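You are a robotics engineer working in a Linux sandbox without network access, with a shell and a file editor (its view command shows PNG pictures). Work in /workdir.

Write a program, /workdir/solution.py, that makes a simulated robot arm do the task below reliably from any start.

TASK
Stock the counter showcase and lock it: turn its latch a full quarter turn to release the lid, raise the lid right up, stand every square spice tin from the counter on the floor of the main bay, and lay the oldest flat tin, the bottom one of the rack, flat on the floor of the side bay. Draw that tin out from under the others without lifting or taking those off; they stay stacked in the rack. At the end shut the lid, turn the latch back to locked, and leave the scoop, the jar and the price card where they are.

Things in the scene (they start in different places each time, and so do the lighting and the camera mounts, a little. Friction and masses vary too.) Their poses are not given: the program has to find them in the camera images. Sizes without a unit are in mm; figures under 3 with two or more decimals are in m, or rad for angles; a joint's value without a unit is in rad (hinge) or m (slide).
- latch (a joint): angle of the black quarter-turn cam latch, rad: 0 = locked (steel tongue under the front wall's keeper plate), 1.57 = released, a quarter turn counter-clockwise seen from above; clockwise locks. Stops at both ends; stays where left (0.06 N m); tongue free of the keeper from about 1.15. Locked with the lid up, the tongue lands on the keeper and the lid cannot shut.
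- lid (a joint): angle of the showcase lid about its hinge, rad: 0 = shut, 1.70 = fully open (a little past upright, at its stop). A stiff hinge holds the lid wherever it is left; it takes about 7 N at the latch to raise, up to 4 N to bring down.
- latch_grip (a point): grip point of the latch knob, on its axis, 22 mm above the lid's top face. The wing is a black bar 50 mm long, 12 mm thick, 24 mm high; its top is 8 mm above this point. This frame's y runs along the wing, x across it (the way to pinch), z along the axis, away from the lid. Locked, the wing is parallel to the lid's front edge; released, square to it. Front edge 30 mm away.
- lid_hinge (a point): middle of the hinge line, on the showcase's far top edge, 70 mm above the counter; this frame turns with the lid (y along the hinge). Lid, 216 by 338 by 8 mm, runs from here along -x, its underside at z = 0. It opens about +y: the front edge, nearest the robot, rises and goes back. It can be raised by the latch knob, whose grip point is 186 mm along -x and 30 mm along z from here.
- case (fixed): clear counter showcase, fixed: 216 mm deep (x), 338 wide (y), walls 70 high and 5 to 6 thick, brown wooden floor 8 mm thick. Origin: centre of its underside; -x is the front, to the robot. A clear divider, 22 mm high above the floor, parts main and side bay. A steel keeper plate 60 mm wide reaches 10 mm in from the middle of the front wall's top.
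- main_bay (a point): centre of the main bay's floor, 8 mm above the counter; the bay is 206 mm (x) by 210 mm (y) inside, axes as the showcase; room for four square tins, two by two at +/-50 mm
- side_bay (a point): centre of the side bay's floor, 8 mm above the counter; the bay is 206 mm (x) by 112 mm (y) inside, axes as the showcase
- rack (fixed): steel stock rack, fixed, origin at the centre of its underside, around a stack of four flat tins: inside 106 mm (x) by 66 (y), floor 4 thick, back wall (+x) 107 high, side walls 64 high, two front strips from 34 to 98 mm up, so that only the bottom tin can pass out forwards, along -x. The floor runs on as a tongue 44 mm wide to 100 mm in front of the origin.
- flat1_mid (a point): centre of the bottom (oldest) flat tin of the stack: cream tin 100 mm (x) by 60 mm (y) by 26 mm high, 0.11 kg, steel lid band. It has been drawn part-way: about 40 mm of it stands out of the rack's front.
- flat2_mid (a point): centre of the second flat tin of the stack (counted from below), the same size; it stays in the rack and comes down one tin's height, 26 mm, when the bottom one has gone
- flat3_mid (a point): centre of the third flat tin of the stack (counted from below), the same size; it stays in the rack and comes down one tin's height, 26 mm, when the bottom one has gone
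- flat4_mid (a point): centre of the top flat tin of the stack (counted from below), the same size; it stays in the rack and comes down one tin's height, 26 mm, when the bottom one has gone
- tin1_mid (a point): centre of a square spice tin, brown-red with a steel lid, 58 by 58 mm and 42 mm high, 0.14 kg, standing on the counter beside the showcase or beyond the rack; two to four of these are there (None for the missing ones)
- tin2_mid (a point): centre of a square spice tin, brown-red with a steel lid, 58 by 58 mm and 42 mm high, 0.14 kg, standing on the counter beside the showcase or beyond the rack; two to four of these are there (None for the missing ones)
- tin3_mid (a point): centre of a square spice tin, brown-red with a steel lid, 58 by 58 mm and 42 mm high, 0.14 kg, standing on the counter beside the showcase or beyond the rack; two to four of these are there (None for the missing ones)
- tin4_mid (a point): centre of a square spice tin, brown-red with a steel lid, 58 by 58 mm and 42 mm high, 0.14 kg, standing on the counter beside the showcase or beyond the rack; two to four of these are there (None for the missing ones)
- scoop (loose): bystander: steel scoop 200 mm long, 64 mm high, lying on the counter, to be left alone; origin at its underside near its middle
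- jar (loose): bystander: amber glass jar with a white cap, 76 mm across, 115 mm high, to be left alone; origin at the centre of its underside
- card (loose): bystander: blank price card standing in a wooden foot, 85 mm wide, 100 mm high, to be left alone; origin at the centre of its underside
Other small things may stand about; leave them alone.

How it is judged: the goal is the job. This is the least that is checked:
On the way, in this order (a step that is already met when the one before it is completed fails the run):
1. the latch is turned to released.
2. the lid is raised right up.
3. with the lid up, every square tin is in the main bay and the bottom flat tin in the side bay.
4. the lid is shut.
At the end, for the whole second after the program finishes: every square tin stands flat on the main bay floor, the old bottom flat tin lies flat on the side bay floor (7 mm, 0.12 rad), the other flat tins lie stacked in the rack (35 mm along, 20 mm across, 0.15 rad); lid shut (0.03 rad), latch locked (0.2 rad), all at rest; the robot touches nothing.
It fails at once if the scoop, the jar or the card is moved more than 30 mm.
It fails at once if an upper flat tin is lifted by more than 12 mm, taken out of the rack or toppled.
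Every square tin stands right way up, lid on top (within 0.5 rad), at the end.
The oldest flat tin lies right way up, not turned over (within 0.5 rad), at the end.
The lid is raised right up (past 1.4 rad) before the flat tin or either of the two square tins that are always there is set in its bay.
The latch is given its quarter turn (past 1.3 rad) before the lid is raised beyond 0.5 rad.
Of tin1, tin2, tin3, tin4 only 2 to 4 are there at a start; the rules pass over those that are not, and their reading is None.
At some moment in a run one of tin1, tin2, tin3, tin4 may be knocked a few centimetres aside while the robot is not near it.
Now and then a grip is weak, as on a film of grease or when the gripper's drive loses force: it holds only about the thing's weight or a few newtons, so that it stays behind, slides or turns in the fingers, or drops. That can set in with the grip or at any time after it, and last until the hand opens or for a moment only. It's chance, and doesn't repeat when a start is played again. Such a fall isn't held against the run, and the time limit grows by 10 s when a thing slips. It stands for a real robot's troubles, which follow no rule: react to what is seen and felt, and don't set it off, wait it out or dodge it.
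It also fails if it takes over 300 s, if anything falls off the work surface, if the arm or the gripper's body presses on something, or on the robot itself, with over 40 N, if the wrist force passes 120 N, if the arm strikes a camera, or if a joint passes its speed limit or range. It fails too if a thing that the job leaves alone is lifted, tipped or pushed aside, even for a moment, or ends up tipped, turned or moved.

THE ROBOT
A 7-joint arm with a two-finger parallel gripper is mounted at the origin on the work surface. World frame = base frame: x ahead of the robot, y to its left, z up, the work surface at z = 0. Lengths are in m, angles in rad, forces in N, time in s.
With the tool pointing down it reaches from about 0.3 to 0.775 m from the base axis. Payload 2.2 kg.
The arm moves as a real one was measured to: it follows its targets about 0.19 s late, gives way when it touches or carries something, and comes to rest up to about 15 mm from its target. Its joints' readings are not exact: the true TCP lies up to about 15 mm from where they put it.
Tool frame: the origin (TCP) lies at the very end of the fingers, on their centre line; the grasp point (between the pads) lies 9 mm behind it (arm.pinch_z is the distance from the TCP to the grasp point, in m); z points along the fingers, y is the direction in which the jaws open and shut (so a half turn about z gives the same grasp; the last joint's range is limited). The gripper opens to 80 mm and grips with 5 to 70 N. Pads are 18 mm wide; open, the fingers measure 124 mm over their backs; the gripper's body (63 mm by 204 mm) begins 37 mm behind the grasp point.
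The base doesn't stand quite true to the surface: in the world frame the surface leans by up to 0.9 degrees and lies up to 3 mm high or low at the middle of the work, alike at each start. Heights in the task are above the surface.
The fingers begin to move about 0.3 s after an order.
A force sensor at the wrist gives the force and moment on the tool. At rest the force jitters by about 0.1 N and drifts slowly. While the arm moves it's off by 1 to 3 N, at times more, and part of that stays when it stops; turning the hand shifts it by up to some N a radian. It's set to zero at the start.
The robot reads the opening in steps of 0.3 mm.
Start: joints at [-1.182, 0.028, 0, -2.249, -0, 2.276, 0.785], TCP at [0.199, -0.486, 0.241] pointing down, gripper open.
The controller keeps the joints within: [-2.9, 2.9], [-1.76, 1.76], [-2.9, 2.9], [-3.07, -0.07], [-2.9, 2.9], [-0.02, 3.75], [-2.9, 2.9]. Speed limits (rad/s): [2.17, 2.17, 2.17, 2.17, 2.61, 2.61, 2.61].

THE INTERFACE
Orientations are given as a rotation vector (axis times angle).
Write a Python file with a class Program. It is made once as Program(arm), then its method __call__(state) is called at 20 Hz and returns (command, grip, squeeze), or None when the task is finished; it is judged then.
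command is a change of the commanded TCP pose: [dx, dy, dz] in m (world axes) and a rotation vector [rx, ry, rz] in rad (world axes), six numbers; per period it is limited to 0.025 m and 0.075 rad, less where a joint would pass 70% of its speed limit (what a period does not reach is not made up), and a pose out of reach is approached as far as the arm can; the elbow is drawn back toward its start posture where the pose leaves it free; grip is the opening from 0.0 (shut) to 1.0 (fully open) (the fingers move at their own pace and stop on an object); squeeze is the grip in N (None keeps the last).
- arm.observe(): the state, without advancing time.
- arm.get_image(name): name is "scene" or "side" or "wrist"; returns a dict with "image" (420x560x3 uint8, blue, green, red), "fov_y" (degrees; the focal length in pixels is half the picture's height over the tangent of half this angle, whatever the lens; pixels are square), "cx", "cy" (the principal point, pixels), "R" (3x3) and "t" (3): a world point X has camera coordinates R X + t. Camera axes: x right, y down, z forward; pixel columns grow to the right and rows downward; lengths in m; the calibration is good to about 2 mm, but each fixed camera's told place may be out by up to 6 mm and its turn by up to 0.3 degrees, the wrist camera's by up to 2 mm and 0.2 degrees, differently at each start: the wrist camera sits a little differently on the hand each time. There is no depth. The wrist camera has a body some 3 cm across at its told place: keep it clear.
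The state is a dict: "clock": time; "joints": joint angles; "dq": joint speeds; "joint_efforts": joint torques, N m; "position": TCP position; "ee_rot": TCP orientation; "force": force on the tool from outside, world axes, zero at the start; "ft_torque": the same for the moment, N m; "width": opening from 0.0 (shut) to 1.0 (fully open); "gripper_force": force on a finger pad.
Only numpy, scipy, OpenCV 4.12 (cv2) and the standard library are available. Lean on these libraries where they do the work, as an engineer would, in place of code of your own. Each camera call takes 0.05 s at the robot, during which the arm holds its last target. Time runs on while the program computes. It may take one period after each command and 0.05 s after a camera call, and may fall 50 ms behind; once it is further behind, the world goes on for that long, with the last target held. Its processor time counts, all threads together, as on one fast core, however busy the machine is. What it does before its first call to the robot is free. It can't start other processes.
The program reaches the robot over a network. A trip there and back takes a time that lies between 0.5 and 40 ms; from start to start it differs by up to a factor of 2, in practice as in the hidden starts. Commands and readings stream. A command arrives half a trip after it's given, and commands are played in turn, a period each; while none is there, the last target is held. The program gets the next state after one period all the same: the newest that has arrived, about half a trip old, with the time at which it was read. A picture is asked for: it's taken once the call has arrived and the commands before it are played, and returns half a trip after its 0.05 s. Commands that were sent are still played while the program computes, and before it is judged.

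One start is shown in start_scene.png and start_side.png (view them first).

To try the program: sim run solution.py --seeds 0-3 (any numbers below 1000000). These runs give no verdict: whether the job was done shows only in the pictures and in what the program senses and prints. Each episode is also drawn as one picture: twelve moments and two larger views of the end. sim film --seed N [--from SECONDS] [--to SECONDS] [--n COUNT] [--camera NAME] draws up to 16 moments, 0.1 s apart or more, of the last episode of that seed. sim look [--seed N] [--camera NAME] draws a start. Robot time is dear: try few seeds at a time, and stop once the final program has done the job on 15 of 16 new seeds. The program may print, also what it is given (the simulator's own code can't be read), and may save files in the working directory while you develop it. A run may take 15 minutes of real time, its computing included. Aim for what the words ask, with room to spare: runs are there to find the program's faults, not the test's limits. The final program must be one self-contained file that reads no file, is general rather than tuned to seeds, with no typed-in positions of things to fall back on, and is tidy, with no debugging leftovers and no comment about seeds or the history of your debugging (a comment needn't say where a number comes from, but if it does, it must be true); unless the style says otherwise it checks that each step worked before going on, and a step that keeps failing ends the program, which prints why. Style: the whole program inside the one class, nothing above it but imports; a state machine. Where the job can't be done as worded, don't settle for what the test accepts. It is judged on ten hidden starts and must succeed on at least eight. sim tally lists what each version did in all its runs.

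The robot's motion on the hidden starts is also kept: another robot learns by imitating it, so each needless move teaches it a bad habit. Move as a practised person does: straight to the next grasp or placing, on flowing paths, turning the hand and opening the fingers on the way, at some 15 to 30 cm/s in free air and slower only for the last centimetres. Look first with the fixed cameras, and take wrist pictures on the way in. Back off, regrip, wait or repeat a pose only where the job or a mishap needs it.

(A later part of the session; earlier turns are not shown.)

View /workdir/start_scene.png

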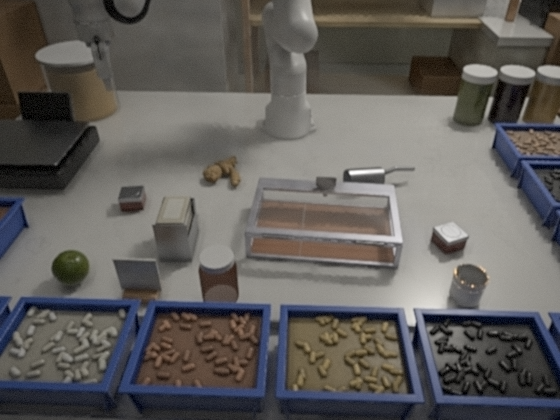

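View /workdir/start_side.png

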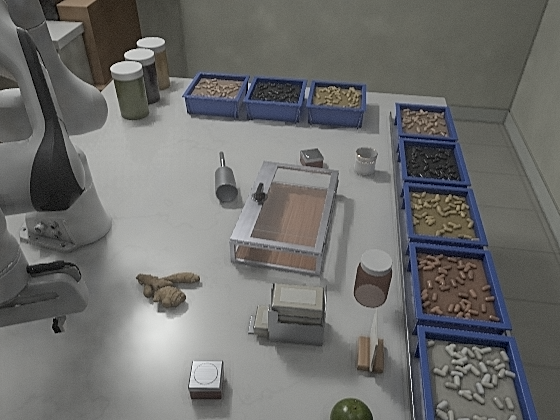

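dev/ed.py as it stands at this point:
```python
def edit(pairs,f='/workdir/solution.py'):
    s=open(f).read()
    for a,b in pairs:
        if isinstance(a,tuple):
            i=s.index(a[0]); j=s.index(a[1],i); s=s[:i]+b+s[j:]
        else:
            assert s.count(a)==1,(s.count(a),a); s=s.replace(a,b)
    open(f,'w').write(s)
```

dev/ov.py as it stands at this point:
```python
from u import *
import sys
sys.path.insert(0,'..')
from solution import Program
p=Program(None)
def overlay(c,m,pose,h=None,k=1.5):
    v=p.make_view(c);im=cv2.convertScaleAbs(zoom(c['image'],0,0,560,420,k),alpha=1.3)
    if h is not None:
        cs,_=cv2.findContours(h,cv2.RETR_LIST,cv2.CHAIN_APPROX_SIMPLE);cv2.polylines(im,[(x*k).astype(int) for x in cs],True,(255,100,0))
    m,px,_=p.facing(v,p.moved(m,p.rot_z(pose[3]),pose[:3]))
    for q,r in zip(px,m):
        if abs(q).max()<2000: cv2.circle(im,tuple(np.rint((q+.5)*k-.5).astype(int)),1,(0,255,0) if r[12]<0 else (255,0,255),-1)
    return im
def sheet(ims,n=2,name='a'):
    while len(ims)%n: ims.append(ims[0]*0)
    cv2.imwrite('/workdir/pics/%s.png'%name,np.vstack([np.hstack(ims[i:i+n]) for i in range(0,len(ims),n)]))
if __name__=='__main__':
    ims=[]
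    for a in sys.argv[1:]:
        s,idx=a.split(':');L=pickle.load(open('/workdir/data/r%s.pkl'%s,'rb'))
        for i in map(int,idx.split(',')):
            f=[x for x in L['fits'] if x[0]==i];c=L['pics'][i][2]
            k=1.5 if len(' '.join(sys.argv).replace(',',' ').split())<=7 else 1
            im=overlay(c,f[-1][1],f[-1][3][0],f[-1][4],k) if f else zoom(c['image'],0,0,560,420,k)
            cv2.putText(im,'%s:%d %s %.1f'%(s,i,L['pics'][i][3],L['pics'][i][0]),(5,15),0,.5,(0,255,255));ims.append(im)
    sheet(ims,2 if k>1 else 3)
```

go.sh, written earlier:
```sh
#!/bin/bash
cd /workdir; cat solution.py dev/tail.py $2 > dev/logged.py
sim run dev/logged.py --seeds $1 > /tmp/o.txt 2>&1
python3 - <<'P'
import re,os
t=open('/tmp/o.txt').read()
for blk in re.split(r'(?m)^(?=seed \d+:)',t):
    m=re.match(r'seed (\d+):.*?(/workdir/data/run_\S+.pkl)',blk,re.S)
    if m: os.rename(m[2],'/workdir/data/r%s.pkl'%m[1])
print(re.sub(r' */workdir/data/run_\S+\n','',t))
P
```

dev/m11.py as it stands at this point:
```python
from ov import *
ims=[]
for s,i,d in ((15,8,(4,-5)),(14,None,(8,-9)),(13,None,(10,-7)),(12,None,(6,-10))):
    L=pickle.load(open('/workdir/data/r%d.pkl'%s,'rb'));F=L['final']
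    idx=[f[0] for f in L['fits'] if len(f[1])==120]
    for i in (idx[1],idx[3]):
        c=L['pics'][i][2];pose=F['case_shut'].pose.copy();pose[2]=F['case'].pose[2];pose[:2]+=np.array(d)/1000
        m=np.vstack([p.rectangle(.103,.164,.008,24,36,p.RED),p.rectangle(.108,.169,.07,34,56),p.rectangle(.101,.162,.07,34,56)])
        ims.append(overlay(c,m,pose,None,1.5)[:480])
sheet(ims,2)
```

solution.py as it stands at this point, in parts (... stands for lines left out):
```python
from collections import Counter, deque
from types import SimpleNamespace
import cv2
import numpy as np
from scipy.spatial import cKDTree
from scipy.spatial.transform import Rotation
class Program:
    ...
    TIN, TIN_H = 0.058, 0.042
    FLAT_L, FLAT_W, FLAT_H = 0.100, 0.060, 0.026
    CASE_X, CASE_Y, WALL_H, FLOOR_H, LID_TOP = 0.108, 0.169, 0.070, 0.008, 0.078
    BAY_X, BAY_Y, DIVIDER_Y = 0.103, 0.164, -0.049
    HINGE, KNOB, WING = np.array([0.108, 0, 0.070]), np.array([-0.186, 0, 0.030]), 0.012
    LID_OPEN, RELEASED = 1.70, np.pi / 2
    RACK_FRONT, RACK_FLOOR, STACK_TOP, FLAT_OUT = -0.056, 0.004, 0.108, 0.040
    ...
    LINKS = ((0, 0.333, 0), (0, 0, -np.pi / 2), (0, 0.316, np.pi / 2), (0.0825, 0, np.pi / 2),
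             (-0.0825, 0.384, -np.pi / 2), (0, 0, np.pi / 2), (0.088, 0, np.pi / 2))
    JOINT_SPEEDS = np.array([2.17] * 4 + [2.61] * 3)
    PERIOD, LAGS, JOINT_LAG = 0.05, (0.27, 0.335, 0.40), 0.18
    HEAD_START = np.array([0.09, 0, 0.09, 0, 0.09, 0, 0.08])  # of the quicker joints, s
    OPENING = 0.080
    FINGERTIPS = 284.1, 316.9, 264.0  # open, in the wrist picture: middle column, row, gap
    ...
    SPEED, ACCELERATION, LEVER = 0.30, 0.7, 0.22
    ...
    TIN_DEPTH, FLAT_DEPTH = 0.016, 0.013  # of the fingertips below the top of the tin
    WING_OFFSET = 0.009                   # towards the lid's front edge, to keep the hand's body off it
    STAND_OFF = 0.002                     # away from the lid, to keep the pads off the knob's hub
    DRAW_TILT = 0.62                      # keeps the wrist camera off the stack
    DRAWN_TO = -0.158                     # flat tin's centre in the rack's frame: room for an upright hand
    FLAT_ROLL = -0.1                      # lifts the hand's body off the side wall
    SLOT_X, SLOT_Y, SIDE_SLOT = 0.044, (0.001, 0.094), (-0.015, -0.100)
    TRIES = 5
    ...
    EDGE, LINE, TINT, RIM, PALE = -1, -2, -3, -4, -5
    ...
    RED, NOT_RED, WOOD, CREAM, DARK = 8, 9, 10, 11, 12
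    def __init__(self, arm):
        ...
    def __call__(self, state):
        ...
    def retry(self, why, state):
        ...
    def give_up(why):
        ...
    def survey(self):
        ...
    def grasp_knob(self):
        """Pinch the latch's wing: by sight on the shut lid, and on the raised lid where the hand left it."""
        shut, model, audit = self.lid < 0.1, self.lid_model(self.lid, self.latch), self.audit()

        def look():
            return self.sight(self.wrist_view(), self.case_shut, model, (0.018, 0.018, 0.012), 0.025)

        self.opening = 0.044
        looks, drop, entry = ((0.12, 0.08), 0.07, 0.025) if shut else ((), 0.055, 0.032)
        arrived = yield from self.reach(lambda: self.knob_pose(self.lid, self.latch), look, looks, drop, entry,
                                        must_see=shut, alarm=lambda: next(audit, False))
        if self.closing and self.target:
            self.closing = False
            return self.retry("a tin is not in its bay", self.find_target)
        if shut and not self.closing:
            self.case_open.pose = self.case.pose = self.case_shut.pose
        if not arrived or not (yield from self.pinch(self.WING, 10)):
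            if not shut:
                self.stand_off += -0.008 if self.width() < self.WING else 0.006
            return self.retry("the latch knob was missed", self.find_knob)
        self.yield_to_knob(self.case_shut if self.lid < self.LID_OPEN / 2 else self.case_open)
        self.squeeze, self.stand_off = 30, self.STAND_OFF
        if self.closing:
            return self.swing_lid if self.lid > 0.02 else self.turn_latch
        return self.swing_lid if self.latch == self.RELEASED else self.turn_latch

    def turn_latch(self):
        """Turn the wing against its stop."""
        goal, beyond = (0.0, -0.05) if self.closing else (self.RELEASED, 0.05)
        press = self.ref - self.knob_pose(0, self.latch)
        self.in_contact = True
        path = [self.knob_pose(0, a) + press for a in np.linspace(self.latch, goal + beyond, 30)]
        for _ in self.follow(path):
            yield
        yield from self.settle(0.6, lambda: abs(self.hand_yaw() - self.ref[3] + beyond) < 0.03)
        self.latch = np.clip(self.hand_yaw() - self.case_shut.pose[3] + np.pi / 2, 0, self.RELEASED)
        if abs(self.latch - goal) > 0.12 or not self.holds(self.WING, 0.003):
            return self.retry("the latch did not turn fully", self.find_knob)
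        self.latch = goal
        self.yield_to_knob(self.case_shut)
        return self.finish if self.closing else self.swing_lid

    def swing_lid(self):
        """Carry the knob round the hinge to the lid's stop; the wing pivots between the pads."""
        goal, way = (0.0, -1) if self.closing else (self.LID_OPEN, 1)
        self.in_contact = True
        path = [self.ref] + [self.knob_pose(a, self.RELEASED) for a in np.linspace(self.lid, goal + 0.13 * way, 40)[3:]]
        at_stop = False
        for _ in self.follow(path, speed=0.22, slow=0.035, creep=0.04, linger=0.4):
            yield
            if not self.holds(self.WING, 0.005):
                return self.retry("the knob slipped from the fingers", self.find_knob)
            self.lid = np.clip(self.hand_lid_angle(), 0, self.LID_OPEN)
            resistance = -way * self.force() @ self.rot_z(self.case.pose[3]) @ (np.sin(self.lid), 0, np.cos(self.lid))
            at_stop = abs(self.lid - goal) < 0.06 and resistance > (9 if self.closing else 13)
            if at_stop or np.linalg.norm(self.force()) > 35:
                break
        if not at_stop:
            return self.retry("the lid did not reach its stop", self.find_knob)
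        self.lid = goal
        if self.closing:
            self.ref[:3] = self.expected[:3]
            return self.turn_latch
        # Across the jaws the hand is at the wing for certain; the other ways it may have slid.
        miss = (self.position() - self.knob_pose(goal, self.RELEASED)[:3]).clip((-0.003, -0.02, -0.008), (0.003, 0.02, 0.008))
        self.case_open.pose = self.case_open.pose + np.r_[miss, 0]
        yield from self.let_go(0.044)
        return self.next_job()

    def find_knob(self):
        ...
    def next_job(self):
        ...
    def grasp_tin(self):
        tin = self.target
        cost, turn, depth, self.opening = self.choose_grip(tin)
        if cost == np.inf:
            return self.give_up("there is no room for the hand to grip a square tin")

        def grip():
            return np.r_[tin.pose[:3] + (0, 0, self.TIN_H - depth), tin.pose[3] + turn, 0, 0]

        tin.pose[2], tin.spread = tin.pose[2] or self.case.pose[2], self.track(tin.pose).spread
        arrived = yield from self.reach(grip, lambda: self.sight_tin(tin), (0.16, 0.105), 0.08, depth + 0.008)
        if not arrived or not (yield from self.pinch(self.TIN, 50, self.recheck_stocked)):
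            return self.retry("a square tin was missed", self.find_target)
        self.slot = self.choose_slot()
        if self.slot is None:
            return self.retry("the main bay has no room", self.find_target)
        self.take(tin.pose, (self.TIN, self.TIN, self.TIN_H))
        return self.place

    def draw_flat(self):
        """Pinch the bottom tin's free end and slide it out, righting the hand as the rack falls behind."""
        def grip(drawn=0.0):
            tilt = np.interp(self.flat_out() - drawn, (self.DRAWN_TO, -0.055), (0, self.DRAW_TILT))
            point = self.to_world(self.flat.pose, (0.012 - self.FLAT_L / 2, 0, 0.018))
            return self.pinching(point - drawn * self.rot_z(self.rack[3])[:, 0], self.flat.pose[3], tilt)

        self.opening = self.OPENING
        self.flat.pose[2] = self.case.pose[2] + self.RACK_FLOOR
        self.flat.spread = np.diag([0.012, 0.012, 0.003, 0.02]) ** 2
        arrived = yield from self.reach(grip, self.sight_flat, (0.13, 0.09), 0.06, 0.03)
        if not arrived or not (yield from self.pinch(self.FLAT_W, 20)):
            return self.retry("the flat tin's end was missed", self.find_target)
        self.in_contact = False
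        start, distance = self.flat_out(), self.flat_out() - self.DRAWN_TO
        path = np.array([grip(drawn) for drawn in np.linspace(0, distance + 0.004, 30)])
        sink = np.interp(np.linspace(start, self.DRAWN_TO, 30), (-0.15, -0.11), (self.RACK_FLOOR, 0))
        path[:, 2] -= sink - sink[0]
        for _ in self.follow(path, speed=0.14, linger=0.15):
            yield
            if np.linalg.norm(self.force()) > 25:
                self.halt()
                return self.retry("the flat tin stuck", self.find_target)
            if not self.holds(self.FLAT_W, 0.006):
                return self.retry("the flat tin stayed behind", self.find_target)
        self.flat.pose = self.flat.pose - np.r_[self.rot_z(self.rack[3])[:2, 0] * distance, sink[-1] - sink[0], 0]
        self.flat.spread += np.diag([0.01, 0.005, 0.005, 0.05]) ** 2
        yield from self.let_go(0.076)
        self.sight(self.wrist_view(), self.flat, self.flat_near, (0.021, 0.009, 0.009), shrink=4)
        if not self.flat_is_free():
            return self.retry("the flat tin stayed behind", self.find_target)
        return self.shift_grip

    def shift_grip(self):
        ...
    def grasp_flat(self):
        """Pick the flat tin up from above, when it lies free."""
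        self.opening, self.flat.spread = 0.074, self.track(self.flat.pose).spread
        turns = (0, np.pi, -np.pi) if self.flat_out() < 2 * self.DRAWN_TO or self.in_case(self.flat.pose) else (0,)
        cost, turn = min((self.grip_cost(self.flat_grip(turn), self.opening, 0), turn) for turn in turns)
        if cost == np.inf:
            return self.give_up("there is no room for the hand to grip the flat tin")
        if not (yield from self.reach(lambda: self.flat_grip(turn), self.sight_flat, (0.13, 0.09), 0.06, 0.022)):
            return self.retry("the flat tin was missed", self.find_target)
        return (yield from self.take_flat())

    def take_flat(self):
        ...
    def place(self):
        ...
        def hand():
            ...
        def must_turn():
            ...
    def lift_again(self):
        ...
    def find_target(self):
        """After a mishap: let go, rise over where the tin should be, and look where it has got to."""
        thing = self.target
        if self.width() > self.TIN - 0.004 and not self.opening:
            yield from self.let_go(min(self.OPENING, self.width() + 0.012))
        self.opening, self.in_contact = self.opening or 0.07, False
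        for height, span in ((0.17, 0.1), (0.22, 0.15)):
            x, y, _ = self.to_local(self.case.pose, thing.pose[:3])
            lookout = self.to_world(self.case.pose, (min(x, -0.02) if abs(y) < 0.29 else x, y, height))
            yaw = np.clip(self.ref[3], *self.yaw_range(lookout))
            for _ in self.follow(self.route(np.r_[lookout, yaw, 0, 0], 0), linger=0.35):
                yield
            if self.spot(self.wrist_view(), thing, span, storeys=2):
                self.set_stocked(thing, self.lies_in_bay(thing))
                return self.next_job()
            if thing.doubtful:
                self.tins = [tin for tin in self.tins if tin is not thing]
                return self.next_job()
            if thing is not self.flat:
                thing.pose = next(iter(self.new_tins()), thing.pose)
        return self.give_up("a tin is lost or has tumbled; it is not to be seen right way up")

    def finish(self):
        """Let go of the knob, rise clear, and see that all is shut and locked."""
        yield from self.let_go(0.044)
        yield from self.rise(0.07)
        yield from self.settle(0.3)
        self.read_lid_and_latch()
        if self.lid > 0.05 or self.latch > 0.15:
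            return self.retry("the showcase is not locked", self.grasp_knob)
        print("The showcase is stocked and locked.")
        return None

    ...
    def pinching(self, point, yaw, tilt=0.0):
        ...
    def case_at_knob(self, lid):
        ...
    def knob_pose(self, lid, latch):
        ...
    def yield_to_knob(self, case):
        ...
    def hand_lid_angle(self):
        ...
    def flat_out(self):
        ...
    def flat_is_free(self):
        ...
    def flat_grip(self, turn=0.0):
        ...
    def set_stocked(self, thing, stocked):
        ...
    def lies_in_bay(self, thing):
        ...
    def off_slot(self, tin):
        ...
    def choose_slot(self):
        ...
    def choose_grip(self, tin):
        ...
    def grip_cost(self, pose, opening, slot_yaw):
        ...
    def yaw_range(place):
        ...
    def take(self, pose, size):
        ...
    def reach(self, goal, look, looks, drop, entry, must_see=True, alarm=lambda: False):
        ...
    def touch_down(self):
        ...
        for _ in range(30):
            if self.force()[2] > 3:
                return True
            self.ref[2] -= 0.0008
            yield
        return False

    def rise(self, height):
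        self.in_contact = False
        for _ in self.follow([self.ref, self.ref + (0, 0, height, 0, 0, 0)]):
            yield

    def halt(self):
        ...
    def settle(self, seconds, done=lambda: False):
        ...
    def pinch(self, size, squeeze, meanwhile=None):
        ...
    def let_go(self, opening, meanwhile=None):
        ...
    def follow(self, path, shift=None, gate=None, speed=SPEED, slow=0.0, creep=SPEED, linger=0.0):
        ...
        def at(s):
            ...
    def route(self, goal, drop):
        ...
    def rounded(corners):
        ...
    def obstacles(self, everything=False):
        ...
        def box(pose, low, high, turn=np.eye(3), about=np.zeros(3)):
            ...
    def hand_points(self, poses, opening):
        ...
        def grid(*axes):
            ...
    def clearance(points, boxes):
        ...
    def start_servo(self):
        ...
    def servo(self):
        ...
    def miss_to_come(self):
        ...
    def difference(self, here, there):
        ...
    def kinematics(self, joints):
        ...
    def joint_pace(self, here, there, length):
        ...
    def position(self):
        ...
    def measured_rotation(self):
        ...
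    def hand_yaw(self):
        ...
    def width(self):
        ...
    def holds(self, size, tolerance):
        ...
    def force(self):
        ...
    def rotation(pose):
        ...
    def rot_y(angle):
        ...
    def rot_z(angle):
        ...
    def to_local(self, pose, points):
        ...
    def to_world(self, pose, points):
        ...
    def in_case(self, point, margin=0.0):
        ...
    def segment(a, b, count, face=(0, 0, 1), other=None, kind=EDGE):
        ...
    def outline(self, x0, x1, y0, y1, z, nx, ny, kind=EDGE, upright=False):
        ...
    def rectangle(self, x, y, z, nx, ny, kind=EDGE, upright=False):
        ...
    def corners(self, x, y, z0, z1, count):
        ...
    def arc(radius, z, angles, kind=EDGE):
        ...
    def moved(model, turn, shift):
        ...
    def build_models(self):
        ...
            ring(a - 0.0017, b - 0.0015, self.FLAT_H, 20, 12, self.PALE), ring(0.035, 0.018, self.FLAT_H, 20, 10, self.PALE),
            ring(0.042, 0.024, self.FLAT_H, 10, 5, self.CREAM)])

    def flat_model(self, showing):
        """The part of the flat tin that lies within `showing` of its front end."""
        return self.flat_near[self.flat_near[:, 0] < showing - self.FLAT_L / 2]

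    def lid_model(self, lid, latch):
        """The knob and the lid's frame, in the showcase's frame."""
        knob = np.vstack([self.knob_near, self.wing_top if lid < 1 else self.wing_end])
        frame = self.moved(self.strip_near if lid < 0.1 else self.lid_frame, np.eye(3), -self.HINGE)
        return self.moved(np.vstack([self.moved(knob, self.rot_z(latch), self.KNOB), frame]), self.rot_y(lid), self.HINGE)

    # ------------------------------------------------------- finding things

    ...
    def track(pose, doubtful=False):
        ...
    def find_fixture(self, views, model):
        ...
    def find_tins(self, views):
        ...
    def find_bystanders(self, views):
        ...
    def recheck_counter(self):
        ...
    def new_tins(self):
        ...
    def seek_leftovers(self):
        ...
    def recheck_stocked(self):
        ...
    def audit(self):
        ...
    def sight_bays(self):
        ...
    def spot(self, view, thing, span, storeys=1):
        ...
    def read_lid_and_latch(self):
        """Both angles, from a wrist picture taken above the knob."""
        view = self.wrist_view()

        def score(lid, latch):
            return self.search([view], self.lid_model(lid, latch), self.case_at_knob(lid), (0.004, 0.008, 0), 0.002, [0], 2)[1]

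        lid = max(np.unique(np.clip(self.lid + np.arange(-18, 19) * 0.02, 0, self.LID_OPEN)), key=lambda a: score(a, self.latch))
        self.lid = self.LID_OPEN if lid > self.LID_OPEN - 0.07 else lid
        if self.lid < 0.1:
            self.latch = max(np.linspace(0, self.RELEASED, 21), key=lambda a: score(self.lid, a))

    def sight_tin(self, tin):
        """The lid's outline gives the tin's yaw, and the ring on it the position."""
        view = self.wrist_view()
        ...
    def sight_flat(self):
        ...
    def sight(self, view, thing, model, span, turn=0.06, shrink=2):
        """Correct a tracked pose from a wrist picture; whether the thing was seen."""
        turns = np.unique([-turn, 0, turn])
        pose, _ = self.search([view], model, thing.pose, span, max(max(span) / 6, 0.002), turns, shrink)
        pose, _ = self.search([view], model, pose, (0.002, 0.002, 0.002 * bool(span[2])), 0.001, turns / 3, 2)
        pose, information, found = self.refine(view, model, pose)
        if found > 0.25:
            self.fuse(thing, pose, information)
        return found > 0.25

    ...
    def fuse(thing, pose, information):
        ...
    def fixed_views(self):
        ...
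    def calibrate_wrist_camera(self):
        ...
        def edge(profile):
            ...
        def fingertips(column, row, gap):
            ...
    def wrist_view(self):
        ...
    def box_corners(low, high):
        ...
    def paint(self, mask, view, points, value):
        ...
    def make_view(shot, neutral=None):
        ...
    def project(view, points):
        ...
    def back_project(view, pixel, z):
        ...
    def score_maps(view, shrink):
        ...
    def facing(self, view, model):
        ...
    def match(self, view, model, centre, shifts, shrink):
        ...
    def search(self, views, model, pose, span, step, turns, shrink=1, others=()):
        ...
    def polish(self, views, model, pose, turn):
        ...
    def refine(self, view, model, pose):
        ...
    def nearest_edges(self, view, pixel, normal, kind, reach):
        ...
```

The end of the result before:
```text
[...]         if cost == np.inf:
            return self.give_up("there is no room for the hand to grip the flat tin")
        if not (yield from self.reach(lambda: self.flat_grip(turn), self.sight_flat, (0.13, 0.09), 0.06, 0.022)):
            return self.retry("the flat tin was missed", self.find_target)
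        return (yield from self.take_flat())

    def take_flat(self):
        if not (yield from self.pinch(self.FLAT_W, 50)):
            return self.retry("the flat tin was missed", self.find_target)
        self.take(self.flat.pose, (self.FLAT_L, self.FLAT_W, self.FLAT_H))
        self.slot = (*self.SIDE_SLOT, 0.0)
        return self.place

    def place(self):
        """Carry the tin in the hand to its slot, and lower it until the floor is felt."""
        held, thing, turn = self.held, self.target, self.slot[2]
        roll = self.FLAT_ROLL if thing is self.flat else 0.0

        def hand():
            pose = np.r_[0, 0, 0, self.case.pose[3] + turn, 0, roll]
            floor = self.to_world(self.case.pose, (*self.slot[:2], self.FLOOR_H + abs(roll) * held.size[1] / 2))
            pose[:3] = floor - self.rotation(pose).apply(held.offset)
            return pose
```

```bash
cd /workdir/dev; cat > e11.py <<'E'
from ed import edit
edit([
("""end was missed", self.find_target)""","""end was missed", self.find_flat_end)"""),
("""stuck", self.find_target)""","""stuck", self.find_flat_end)"""),
("""                return self.retry("the flat tin stayed behind", self.find_target)
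        self.flat.pose""","""                return self.retry("the flat tin stayed behind", self.find_flat_end)
        self.flat.pose"""),
("""            return self.retry("the flat tin stayed behind", self.find_target)
        return self.shift_grip
""",'''            return self.retry("the flat tin stayed behind", self.find_flat_end)
        return self.shift_grip

    def find_flat_end(self):
        """After a mishap at the rack: let go, rise in front of it, and look how far out the flat tin is."""
        yield from self.empty_hand()
        yield from self.look_from(self.to_world(self.rack, (self.DRAWN_TO, 0, 0.16)))
        self.flat.pose = np.r_[self.to_world(self.rack, (-0.1, 0, self.case.pose[2] + self.RACK_FLOOR)), self.rack[3]]
        self.flat.spread = np.diag([0.06, 0.02, 0.003, 0.06]) ** 2
        if not self.sight(self.wrist_view(), self.flat, self.flat_model(0.036), (0.081, 0.027, 0.003)):
            return self.retry("the flat tin's end is not to be seen", self.find_flat_end)
        return self.next_job()
'''),
("""        if self.width() > self.TIN - 0.004 and not self.opening:
            yield from self.let_go(min(self.OPENING, self.width() + 0.012))
        self.opening, self.in_contact = self.opening or 0.07, False
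""","""        yield from self.empty_hand()
"""),
("""            lookout = self.to_world(self.case.pose, (min(x, -0.02) if abs(y) < 0.29 else x, y, height))
            yaw = np.clip(self.ref[3], *self.yaw_range(lookout))
            for _ in self.follow(self.route(np.r_[lookout, yaw, 0, 0], 0), linger=0.35):
                yield
""","""            clear_of_lid = min(x, -0.02) if abs(y) < 0.29 else x
            yield from self.look_from(self.to_world(self.case.pose, (clear_of_lid, y, height)))
"""),
("""    def rise(self, height):""",'''    def look_from(self, place):
        """Bring the hand to rest at a place, pointing down."""
        pose = np.r_[place, np.clip(self.ref[3], *self.yaw_range(place)), 0, 0]
        for _ in self.follow(self.route(pose, 0), linger=0.3):
            yield

    def empty_hand(self):
        """Open the fingers, and wait for them only if a tin is between them."""
        if self.width() > self.TIN - 0.004 and not self.opening:
            yield from self.let_go(min(self.OPENING, self.width() + 0.012))
        self.opening, self.in_contact = self.opening or 0.074, False

    def rise(self, height):'''),
("max(max(span) / 6, 0.002)","np.clip(max(span) / 6, 0.002, 0.003)"),
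("""        turns = (0, np.pi, -np.pi) if self.flat_out() < 2 * self.DRAWN_TO or self.in_case(self.flat.pose) else (0,)
""",""),
("turn) for turn in turns)\n        if cost","turn) for turn in (0, np.pi, -np.pi))\n        if cost"),
("""        cost, turn, depth, self.opening = self.choose_grip(tin)
""","""        tin.pose[2], tin.spread = tin.pose[2] or self.case.pose[2], self.track(tin.pose).spread
        cost, turn, depth, self.opening = self.choose_grip(tin)
"""),
("""        tin.pose[2], tin.spread = tin.pose[2] or self.case.pose[2], self.track(tin.pose).spread
        arrived""","""        arrived"""),
])
E
python3 e11.py
cat > slip.py <<'E'

Logged = Program
class Program(Logged):
    def __call__(s,st):
        r=Logged.__call__(s,st)
        if r is None: return r
        d=s.__dict__.setdefault('dropped',{});n=s.name();u=np.random.default_rng().uniform
        if n in('swing_lid','draw_flat') and s.opening==0 and st['gripper_force']>15 or (n,s.closing) in d:
            k=(n,s.closing)
            if k not in d: d[k]=st['clock']+u(0,1.3 if n=='swing_lid' else .9)
            if 0<st['clock']-d[k]<.35 and s.opening==0:
                if st['clock']-d[k]<.05: print('   SLIP %.1f'%st['clock'],n)
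                return r[0],(.0145 if n=='swing_lid' else .063)/.08,r[2]
        return r
    def read_lid_and_latch(s):
        a=s.lid;Logged.read_lid_and_latch(s);print('   read %.1f lid %.2f->%.2f latch %.2f'%(s.state['clock'],a,s.lid,s.latch))
E
./go.sh 15-18 dev/slip.py | grep -v drawn
```

```text
seed 15: ran (84.81 s, 0.3 s of it while the program computed)
  peaks (forces smoothed over 0.04 s; joint_speed as a share of its limit): {'wrist_N': 18.76, 'joint_speed': 0.58}
  printed:
       SLIP 7.3 swing_lid
    8.2 s: the knob slipped from the fingers; trying again.
       read 9.7 lid 1.10->0.74 latch 1.57
    12.3 s: the latch knob was missed; trying again.
       read 13.8 lid 0.74->0.48 latch 1.57
    30.7 s: a tin slipped from the fingers; trying again.
       bay knock 50.6 [ 18. -19.  -0.  25.]
       SLIP 61.4 draw_flat
    62.3 s: the flat tin stayed behind; trying again.
       spot 75.3 tin 0.08 True [  6. -12.   9.   0.] q0.51 0.33 cpu0.02
       spot 75.4 tin 0.08 True [  4. -20.   8.   0.] q0.34 0.28 cpu0.02
       spot 75.5 tin 0.08 True [  4. -12.   9.   0.] q0.28 0.30 cpu0.02
       SLIP 78.0 swing_lid
       read 83.2 lid 0.00->0.00 latch 0.00
    The showcase is stocked and locked.
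    survey@0.0 grasp_knob@0.0 turn_latch@4.9 swing_lid@6.8 find_knob@8.2 grasp_knob@9.7 find_knob@12.3 grasp_knob@13.8 swing_lid@16.2 grasp_tin@18.6 place@22.7 grasp_tin@26.9 place@30.2 find_target@30.7 grasp_tin@31.7 place@34.0 grasp_tin@38.3 place@42.4 grasp_tin@47.0 place@51.1 draw_flat@56.8 find_flat_end@62.3 draw_flat@63.5 shift_grip@68.7 place@69.9 grasp_knob@73.8 swing_lid@77.3 turn_latch@79.8 finish@81.8 end@83.2
       weak: 4.9 7.7 30.1 30.6 61.8 69.8 78.5 78.7
seed 16: ran (65.18 s, 0.25 s of it while the program computed)
  peaks (forces smoothed over 0.04 s; joint_speed as a share of its limit): {'wrist_N': 18.22, 'joint_speed': 0.59}
  printed:
       SLIP 7.3 swing_lid
    8.1 s: the knob slipped from the fingers; trying again.
       read 9.6 lid 1.10->0.74 latch 1.57
    12.3 s: the latch knob was missed; trying again.
       read 13.8 lid 0.74->0.48 latch 1.57
       SLIP 41.6 draw_flat
    42.5 s: the flat tin stayed behind; trying again.
       SLIP 57.9 swing_lid
       read 63.6 lid 0.00->0.00 latch 0.00
    The showcase is stocked and locked.
    survey@0.0 grasp_knob@0.0 turn_latch@4.9 swing_lid@6.7 find_knob@8.1 grasp_knob@9.6 find_knob@12.3 grasp_knob@13.8 swing_lid@16.1 grasp_tin@18.7 place@23.2 grasp_tin@27.5 place@31.7 draw_flat@37.2 find_flat_end@42.5 draw_flat@43.7 shift_grip@48.8 place@50.0 grasp_knob@54.2 swing_lid@57.7 turn_latch@60.3 finish@62.2 end@63.6
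       weak: 4.9 42.0 49.9 58.4 58.6
seed 17: ran (63.78 s, 0.24 s of it while the program computed)
  peaks (forces smoothed over 0.04 s; joint_speed as a share of its limit): {'wrist_N': 18.57, 'joint_speed': 0.6}
  printed:
       SLIP 7.0 swing_lid
    7.8 s: the knob slipped from the fingers; trying again.
       read 9.3 lid 0.85->0.49 latch 1.57
    11.9 s: the latch knob was missed; trying again.
       read 13.4 lid 0.49->0.17 latch 1.57
       SLIP 40.1 draw_flat
    41.0 s: the flat tin stayed behind; trying again.
       spot 54.3 tin 0.08 True [-32.   0. -10.   0.] q0.57 0.58 cpu0.02
       SLIP 56.5 swing_lid
       read 62.2 lid 0.00->0.00 latch 0.00
    The showcase is stocked and locked.
    survey@0.0 grasp_knob@0.0 turn_latch@4.8 swing_lid@6.7 find_knob@7.8 grasp_knob@9.3 find_knob@11.9 grasp_knob@13.4 swing_lid@15.8 grasp_tin@18.6 place@22.6 grasp_tin@26.4 place@30.7 draw_flat@35.6 find_flat_end@41.0 draw_flat@42.3 shift_grip@47.6 place@48.8 grasp_knob@52.9 swing_lid@56.4 turn_latch@58.9 finish@60.8 end@62.2
       weak: 4.8 15.8 40.5 48.8 57.0 57.2
seed 18: ran (81.36 s, 0.31 s of it while the program computed)
  peaks (forces smoothed over 0.04 s; joint_speed as a share of its limit): {'wrist_N': 18.0, 'joint_speed': 0.59}
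  printed:
       SLIP 7.9 swing_lid
    8.7 s: the knob slipped from the fingers; trying again.
       read 10.2 lid 1.58->1.22 latch 1.57
    12.9 s: the latch knob was missed; trying again.
       read 14.4 lid 1.22->1.06 latch 1.57
    16.6 s: the latch knob was missed; trying again.
       read 18.1 lid 1.06->1.08 latch 1.57
       spot 46.5 tin 0.07 True [ 2. 16. -6.  0.] q0.51 0.46 cpu0.02
       SLIP 54.0 draw_flat
    54.9 s: the flat tin stayed behind; trying again.
    62.5 s: a tin slipped from the fingers; trying again.
       spot 71.9 tin 0.08 True [  8. -14.  -0.   0.] q0.44 0.45 cpu0.02
       spot 72.0 tin 0.08 True [  8. -12.  16.   0.] q0.78 0.27 cpu0.02
       SLIP 74.3 swing_lid
       read 79.8 lid 0.00->0.00 latch 0.00
    The showcase is stocked and locked.
    survey@0.0 grasp_knob@0.0 turn_latch@5.0 swing_lid@6.8 find_knob@8.7 grasp_knob@10.2 find_knob@12.9 grasp_knob@14.4 find_knob@16.6 grasp_knob@18.1 swing_lid@20.0 grasp_tin@22.0 place@26.0 grasp_tin@30.8 place@35.3 grasp_tin@39.9 place@44.0 draw_flat@49.3 find_flat_end@54.9 draw_flat@56.1 shift_grip@60.8 place@62.0 find_target@62.5 grasp_flat@63.5 place@65.8 grasp_knob@70.4 swing_lid@73.9 turn_latch@76.5 finish@78.4 end@79.8
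       weak: 5.0 8.2 8.3 43.9 54.4 61.9 62.4 74.8 75.0
4 run
```

```bash
cd /workdir/dev; cat > e12.py <<'E'
from ed import edit
edit([
("""        lid = max(np.unique(np.clip(self.lid + np.arange(-18, 19) * 0.02, 0, self.LID_OPEN)), key=lambda a: score(a, self.latch))
        self.lid = self.LID_OPEN if lid > self.LID_OPEN - 0.07 else lid
""","""        angles = np.linspace(0, self.LID_OPEN, 69)
        lid = max(angles[np.abs(angles - self.lid) < 0.8], key=lambda a: score(a, self.latch))
        if abs(lid - self.lid) > 0.1:
            self.stand_off = self.STAND_OFF
        self.lid = self.LID_OPEN if lid > self.LID_OPEN - 0.07 else lid
"""),
])
E
python3 e12.py; cat > m12.py <<'E'
from ov import *
import time
np.set_printoptions(precision=2,suppress=True,linewidth=220,floatmode='fixed')
ims=[]
for s in range(15,19):
    L=pickle.load(open('/workdir/data/r%d.pkl'%s,'rb'));F=L['final']
    neutral=p.make_view(L['pics'][2][2]).typical
    for i,q in enumerate(L['pics']):
        if q[3] in('find_knob',):
            v=p.make_view(q[2],neutral);t=time.time()
            A=np.linspace(0,1.7,69)
            R=[p.search([v],p.lid_model(a,np.pi/2),F['case_shut'].pose,(.004,.008,0),.002,[0],2) for a in A];sc=np.array([r[1] for r in R]);k=sc.argmax()
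            print(s,i,'%.2f %.2f'%(A[k],sc[k]),'next',sc[np.abs(A-A[k])>.12].max().round(2),A[np.where(np.abs(A-A[k])>.12,sc,0).argmax()].round(2),round(time.time()-t,2))
            ims.append(overlay(q[2],p.lid_model(A[k],np.pi/2),R[k][0],None,1))
sheet(ims,3)
E
python3 m12.py
```

View /workdir/pics/a.png

```text
15 5 0.52 0.53 next 0.44 0.4 0.09
15 6 0.50 0.58 next 0.47 0.37 0.05
16 5 0.47 0.58 next 0.49 0.6 0.05
16 6 0.47 0.55 next 0.46 0.32 0.06
17 5 0.10 0.74 next 0.62 0.22 0.06
17 6 0.10 0.81 next 0.6 0.22 0.06
18 5 1.00 0.60 next 0.57 1.12 0.07
18 6 1.07 0.61 next 0.52 0.95 0.07
18 7 1.07 0.62 next 0.43 0.95 0.07
```

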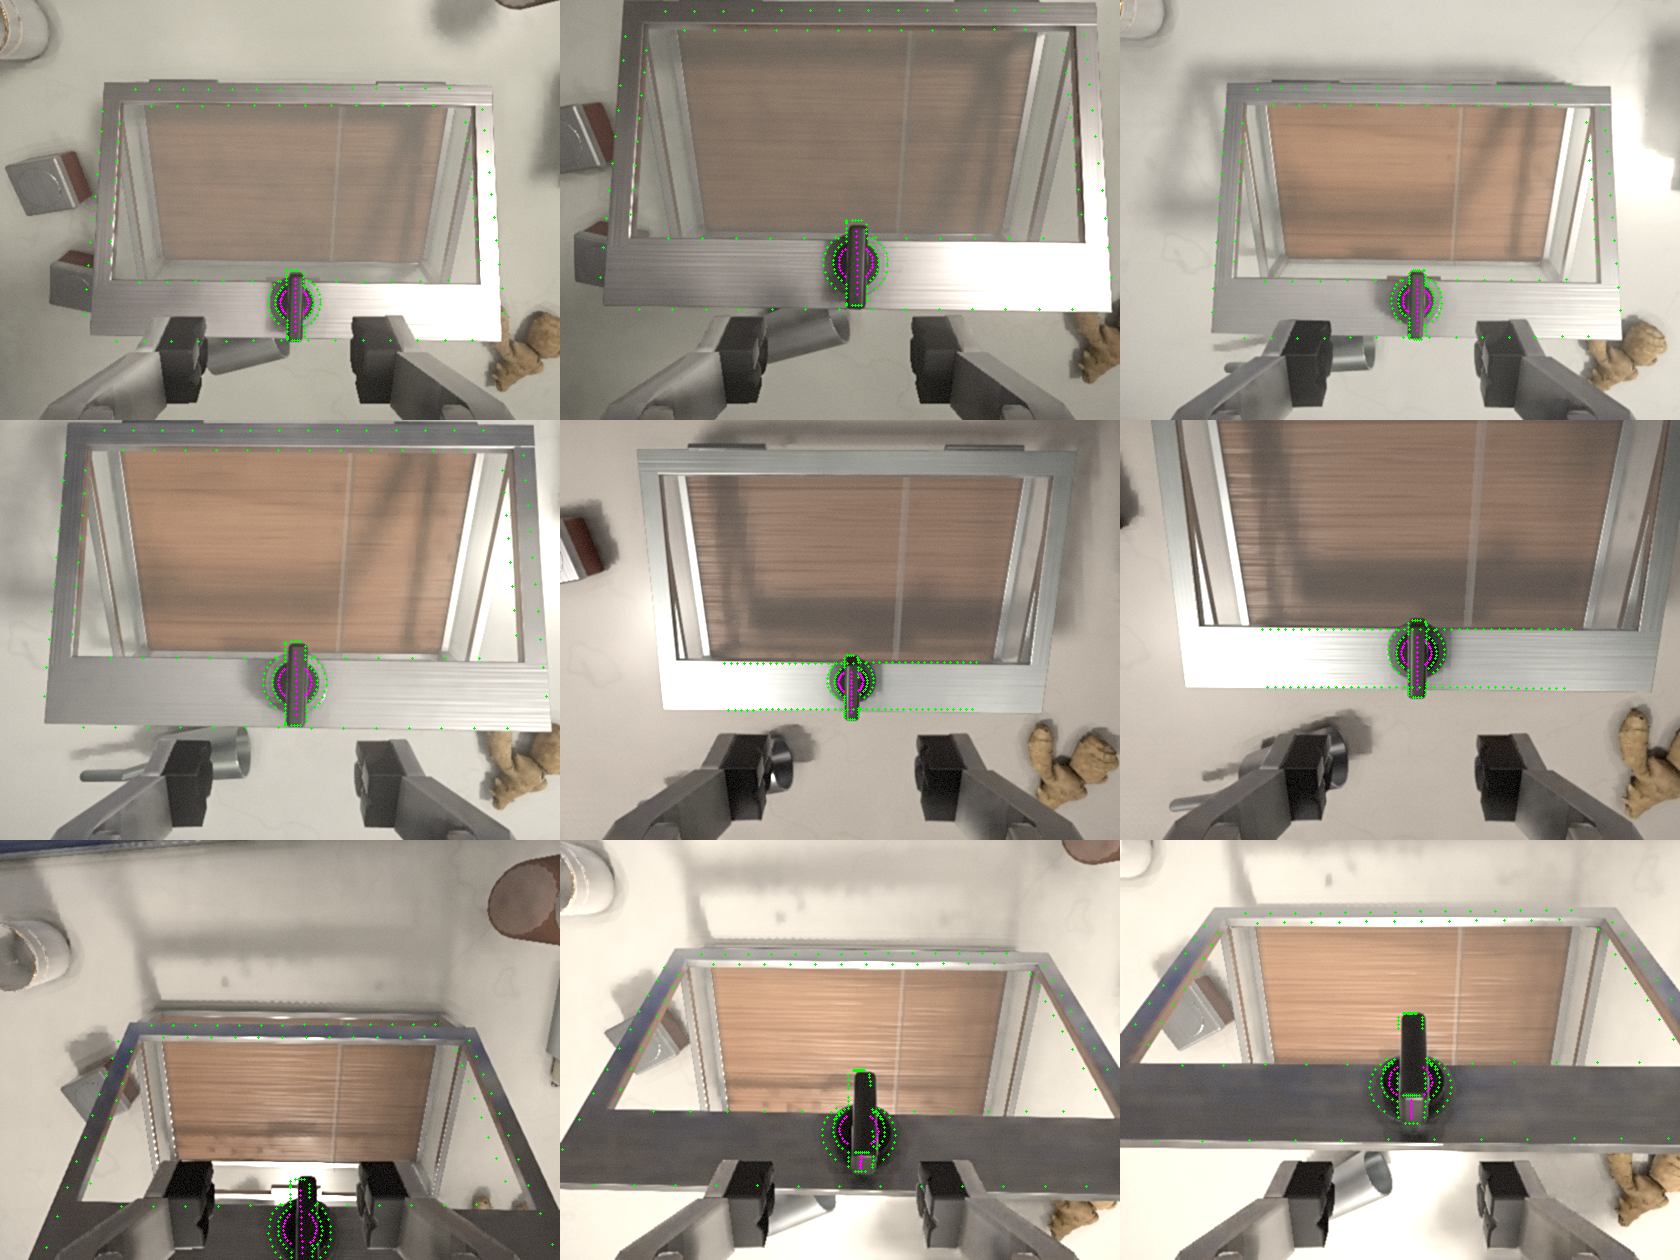

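```bash
cd /workdir/dev; cat > e13.py <<'E'
from ed import edit
edit([
("""        shut, model, audit = self.lid < 0.1, self.lid_model(self.lid, self.latch), self.audit()
""","""        shut, model, audit = self.lid == 0, self.lid_model(0, self.latch, self.strip_near), self.audit()
"""),
("""        if self.closing:
            return self.swing_lid if self.lid > 0.02 else self.turn_latch
""",""),
("""        \"\"\"Turn the wing against its stop.\"\"\"
        goal, beyond = (0.0, -0.05) if self.closing else (self.RELEASED, 0.05)
        press = self.ref - self.knob_pose(0, self.latch)
""","""        \"\"\"Turn the wing against its stop: to locked once the lid has been shut, else to released.\"\"\"
        locking = self.closing and self.lid == 0
        goal, beyond = (0.0, -0.05) if locking else (self.RELEASED, 0.05)
        press = self.ref - self.knob_pose(self.lid, self.latch)
"""),
("[self.knob_pose(0, a) + press","[self.knob_pose(self.lid, a) + press"),
("return self.finish if self.closing else self.swing_lid","return self.finish if locking else self.swing_lid"),
("if self.lid > 0.05 or self.latch > 0.15:","if self.lid > 0 or self.latch > 0.15:"),
("""    def lid_model(self, lid, latch):
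        \"\"\"The knob and the lid's frame, in the showcase's frame.\"\"\"
""","""    def lid_model(self, lid, latch, frame):
        \"\"\"The knob and a model of the lid's frame, placed on the showcase.\"\"\"
"""),
("""        frame = self.moved(self.strip_near if lid < 0.1 else self.lid_frame, np.eye(3), -self.HINGE)
        return self.moved(np.vstack([self.moved(knob, self.rot_z(latch), self.KNOB), frame]), self.rot_y(lid), self.HINGE)
""","""        parts = self.moved(knob, self.rot_z(latch), self.KNOB), self.moved(frame, np.eye(3), -self.HINGE)
        return self.moved(np.vstack(parts), self.rot_y(lid), self.HINGE)
"""),
("""            return self.search([view], self.lid_model(lid, latch), self.case_at_knob(lid), (0.004, 0.008, 0), 0.002, [0], 2)[1]
""","""            model = self.lid_model(lid, latch, self.lid_frame)
            return self.search([view], model, self.case_at_knob(lid), (0.006, 0.008, 0), 0.002, [0], 2)[1]
"""),
("""        self.lid = self.LID_OPEN if lid > self.LID_OPEN - 0.07 else lid
        if self.lid < 0.1:
""","""        self.lid = 0.0 if lid < 0.06 else self.LID_OPEN if lid > self.LID_OPEN - 0.07 else lid
        if self.lid < 0.2:
"""),
])
E
python3 e13.py; cat > m12.py <<'E'
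from ov import *
np.set_printoptions(precision=2,suppress=True,linewidth=220,floatmode='fixed')
for s in range(2,19):
    L=pickle.load(open('/workdir/data/r%d.pkl'%s,'rb'));F=L['final']
    neutral=p.make_view(L['pics'][2][2]).typical
    for i,q in enumerate(L['pics']):
        if q[3] in('finish',) or (s==17 and q[3]=='find_knob'):
            v=p.make_view(q[2],neutral);la=0 if q[3]=='finish' else np.pi/2
            A=np.linspace(0,1.7,69)[:32]
            f=lambda a,b:p.search([v],p.lid_model(a,b,p.lid_frame),F['case_shut'].pose,(.006,.008,0),.002,[0],2)[1]
            sc=np.array([f(a,la) for a in A]);B=np.linspace(0,np.pi/2,21);sb=np.array([f(0,b) for b in B])
            print(s,i,'lid %.3f'%A[sc.argmax()],sc[:6],'latch %.2f'%B[sb.argmax()],sb[:4])
E
python3 m12.py
```

```text
2 43 lid 0.000 [0.50 0.45 0.43 0.40 0.40 0.36] latch 0.00 [0.50 0.47 0.44 0.44]
3 29 lid 0.000 [0.52 0.51 0.48 0.44 0.43 0.38] latch 0.00 [0.52 0.50 0.47 0.46]
4 43 lid 0.000 [0.53 0.50 0.46 0.44 0.41 0.39] latch 0.00 [0.53 0.53 0.50 0.48]
5 47 lid 0.000 [0.47 0.46 0.45 0.40 0.37 0.35] latch 0.00 [0.47 0.46 0.46 0.41]
6 26 lid 0.000 [0.56 0.51 0.46 0.46 0.42 0.42] latch 0.00 [0.56 0.54 0.49 0.47]
7 32 lid 0.000 [0.55 0.49 0.47 0.44 0.42 0.39] latch 0.00 [0.55 0.52 0.48 0.47]
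8 39 lid 0.000 [0.52 0.50 0.47 0.42 0.41 0.38] latch 0.00 [0.52 0.48 0.47 0.45]
9 33 lid 0.750 [0.39 0.38 0.34 0.32 0.29 0.27] latch 0.00 [0.39 0.38 0.38 0.34]
10 28 lid 0.000 [0.50 0.50 0.45 0.43 0.41 0.40] latch 0.00 [0.50 0.48 0.45 0.43]
11 41 lid 0.000 [0.50 0.48 0.44 0.43 0.39 0.39] latch 0.00 [0.50 0.49 0.46 0.43]
12 37 lid 0.025 [0.53 0.54 0.50 0.46 0.44 0.45] latch 0.00 [0.53 0.50 0.49 0.46]
13 40 lid 0.000 [0.49 0.44 0.42 0.38 0.34 0.32] latch 0.00 [0.49 0.45 0.41 0.40]
14 37 lid 0.000 [0.45 0.42 0.38 0.36 0.34 0.33] latch 0.00 [0.45 0.43 0.40 0.39]
15 47 lid 0.000 [0.49 0.48 0.44 0.42 0.40 0.37] latch 0.00 [0.49 0.44 0.42 0.39]
16 29 lid 0.000 [0.48 0.47 0.45 0.41 0.40 0.37] latch 0.00 [0.48 0.46 0.44 0.41]
17 5 lid 0.175 [0.44 0.50 0.54 0.58 0.60 0.63] latch 1.57 [0.42 0.42 0.40 0.38]
17 6 lid 0.175 [0.56 0.59 0.62 0.63 0.65 0.67] latch 1.57 [0.39 0.38 0.40 0.40]
17 29 lid 0.000 [0.47 0.46 0.44 0.41 0.37 0.36] latch 0.00 [0.47 0.46 0.43 0.41]
18 40 lid 0.000 [0.54 0.52 0.46 0.46 0.41 0.40] latch 0.00 [0.54 0.51 0.46 0.45]
```

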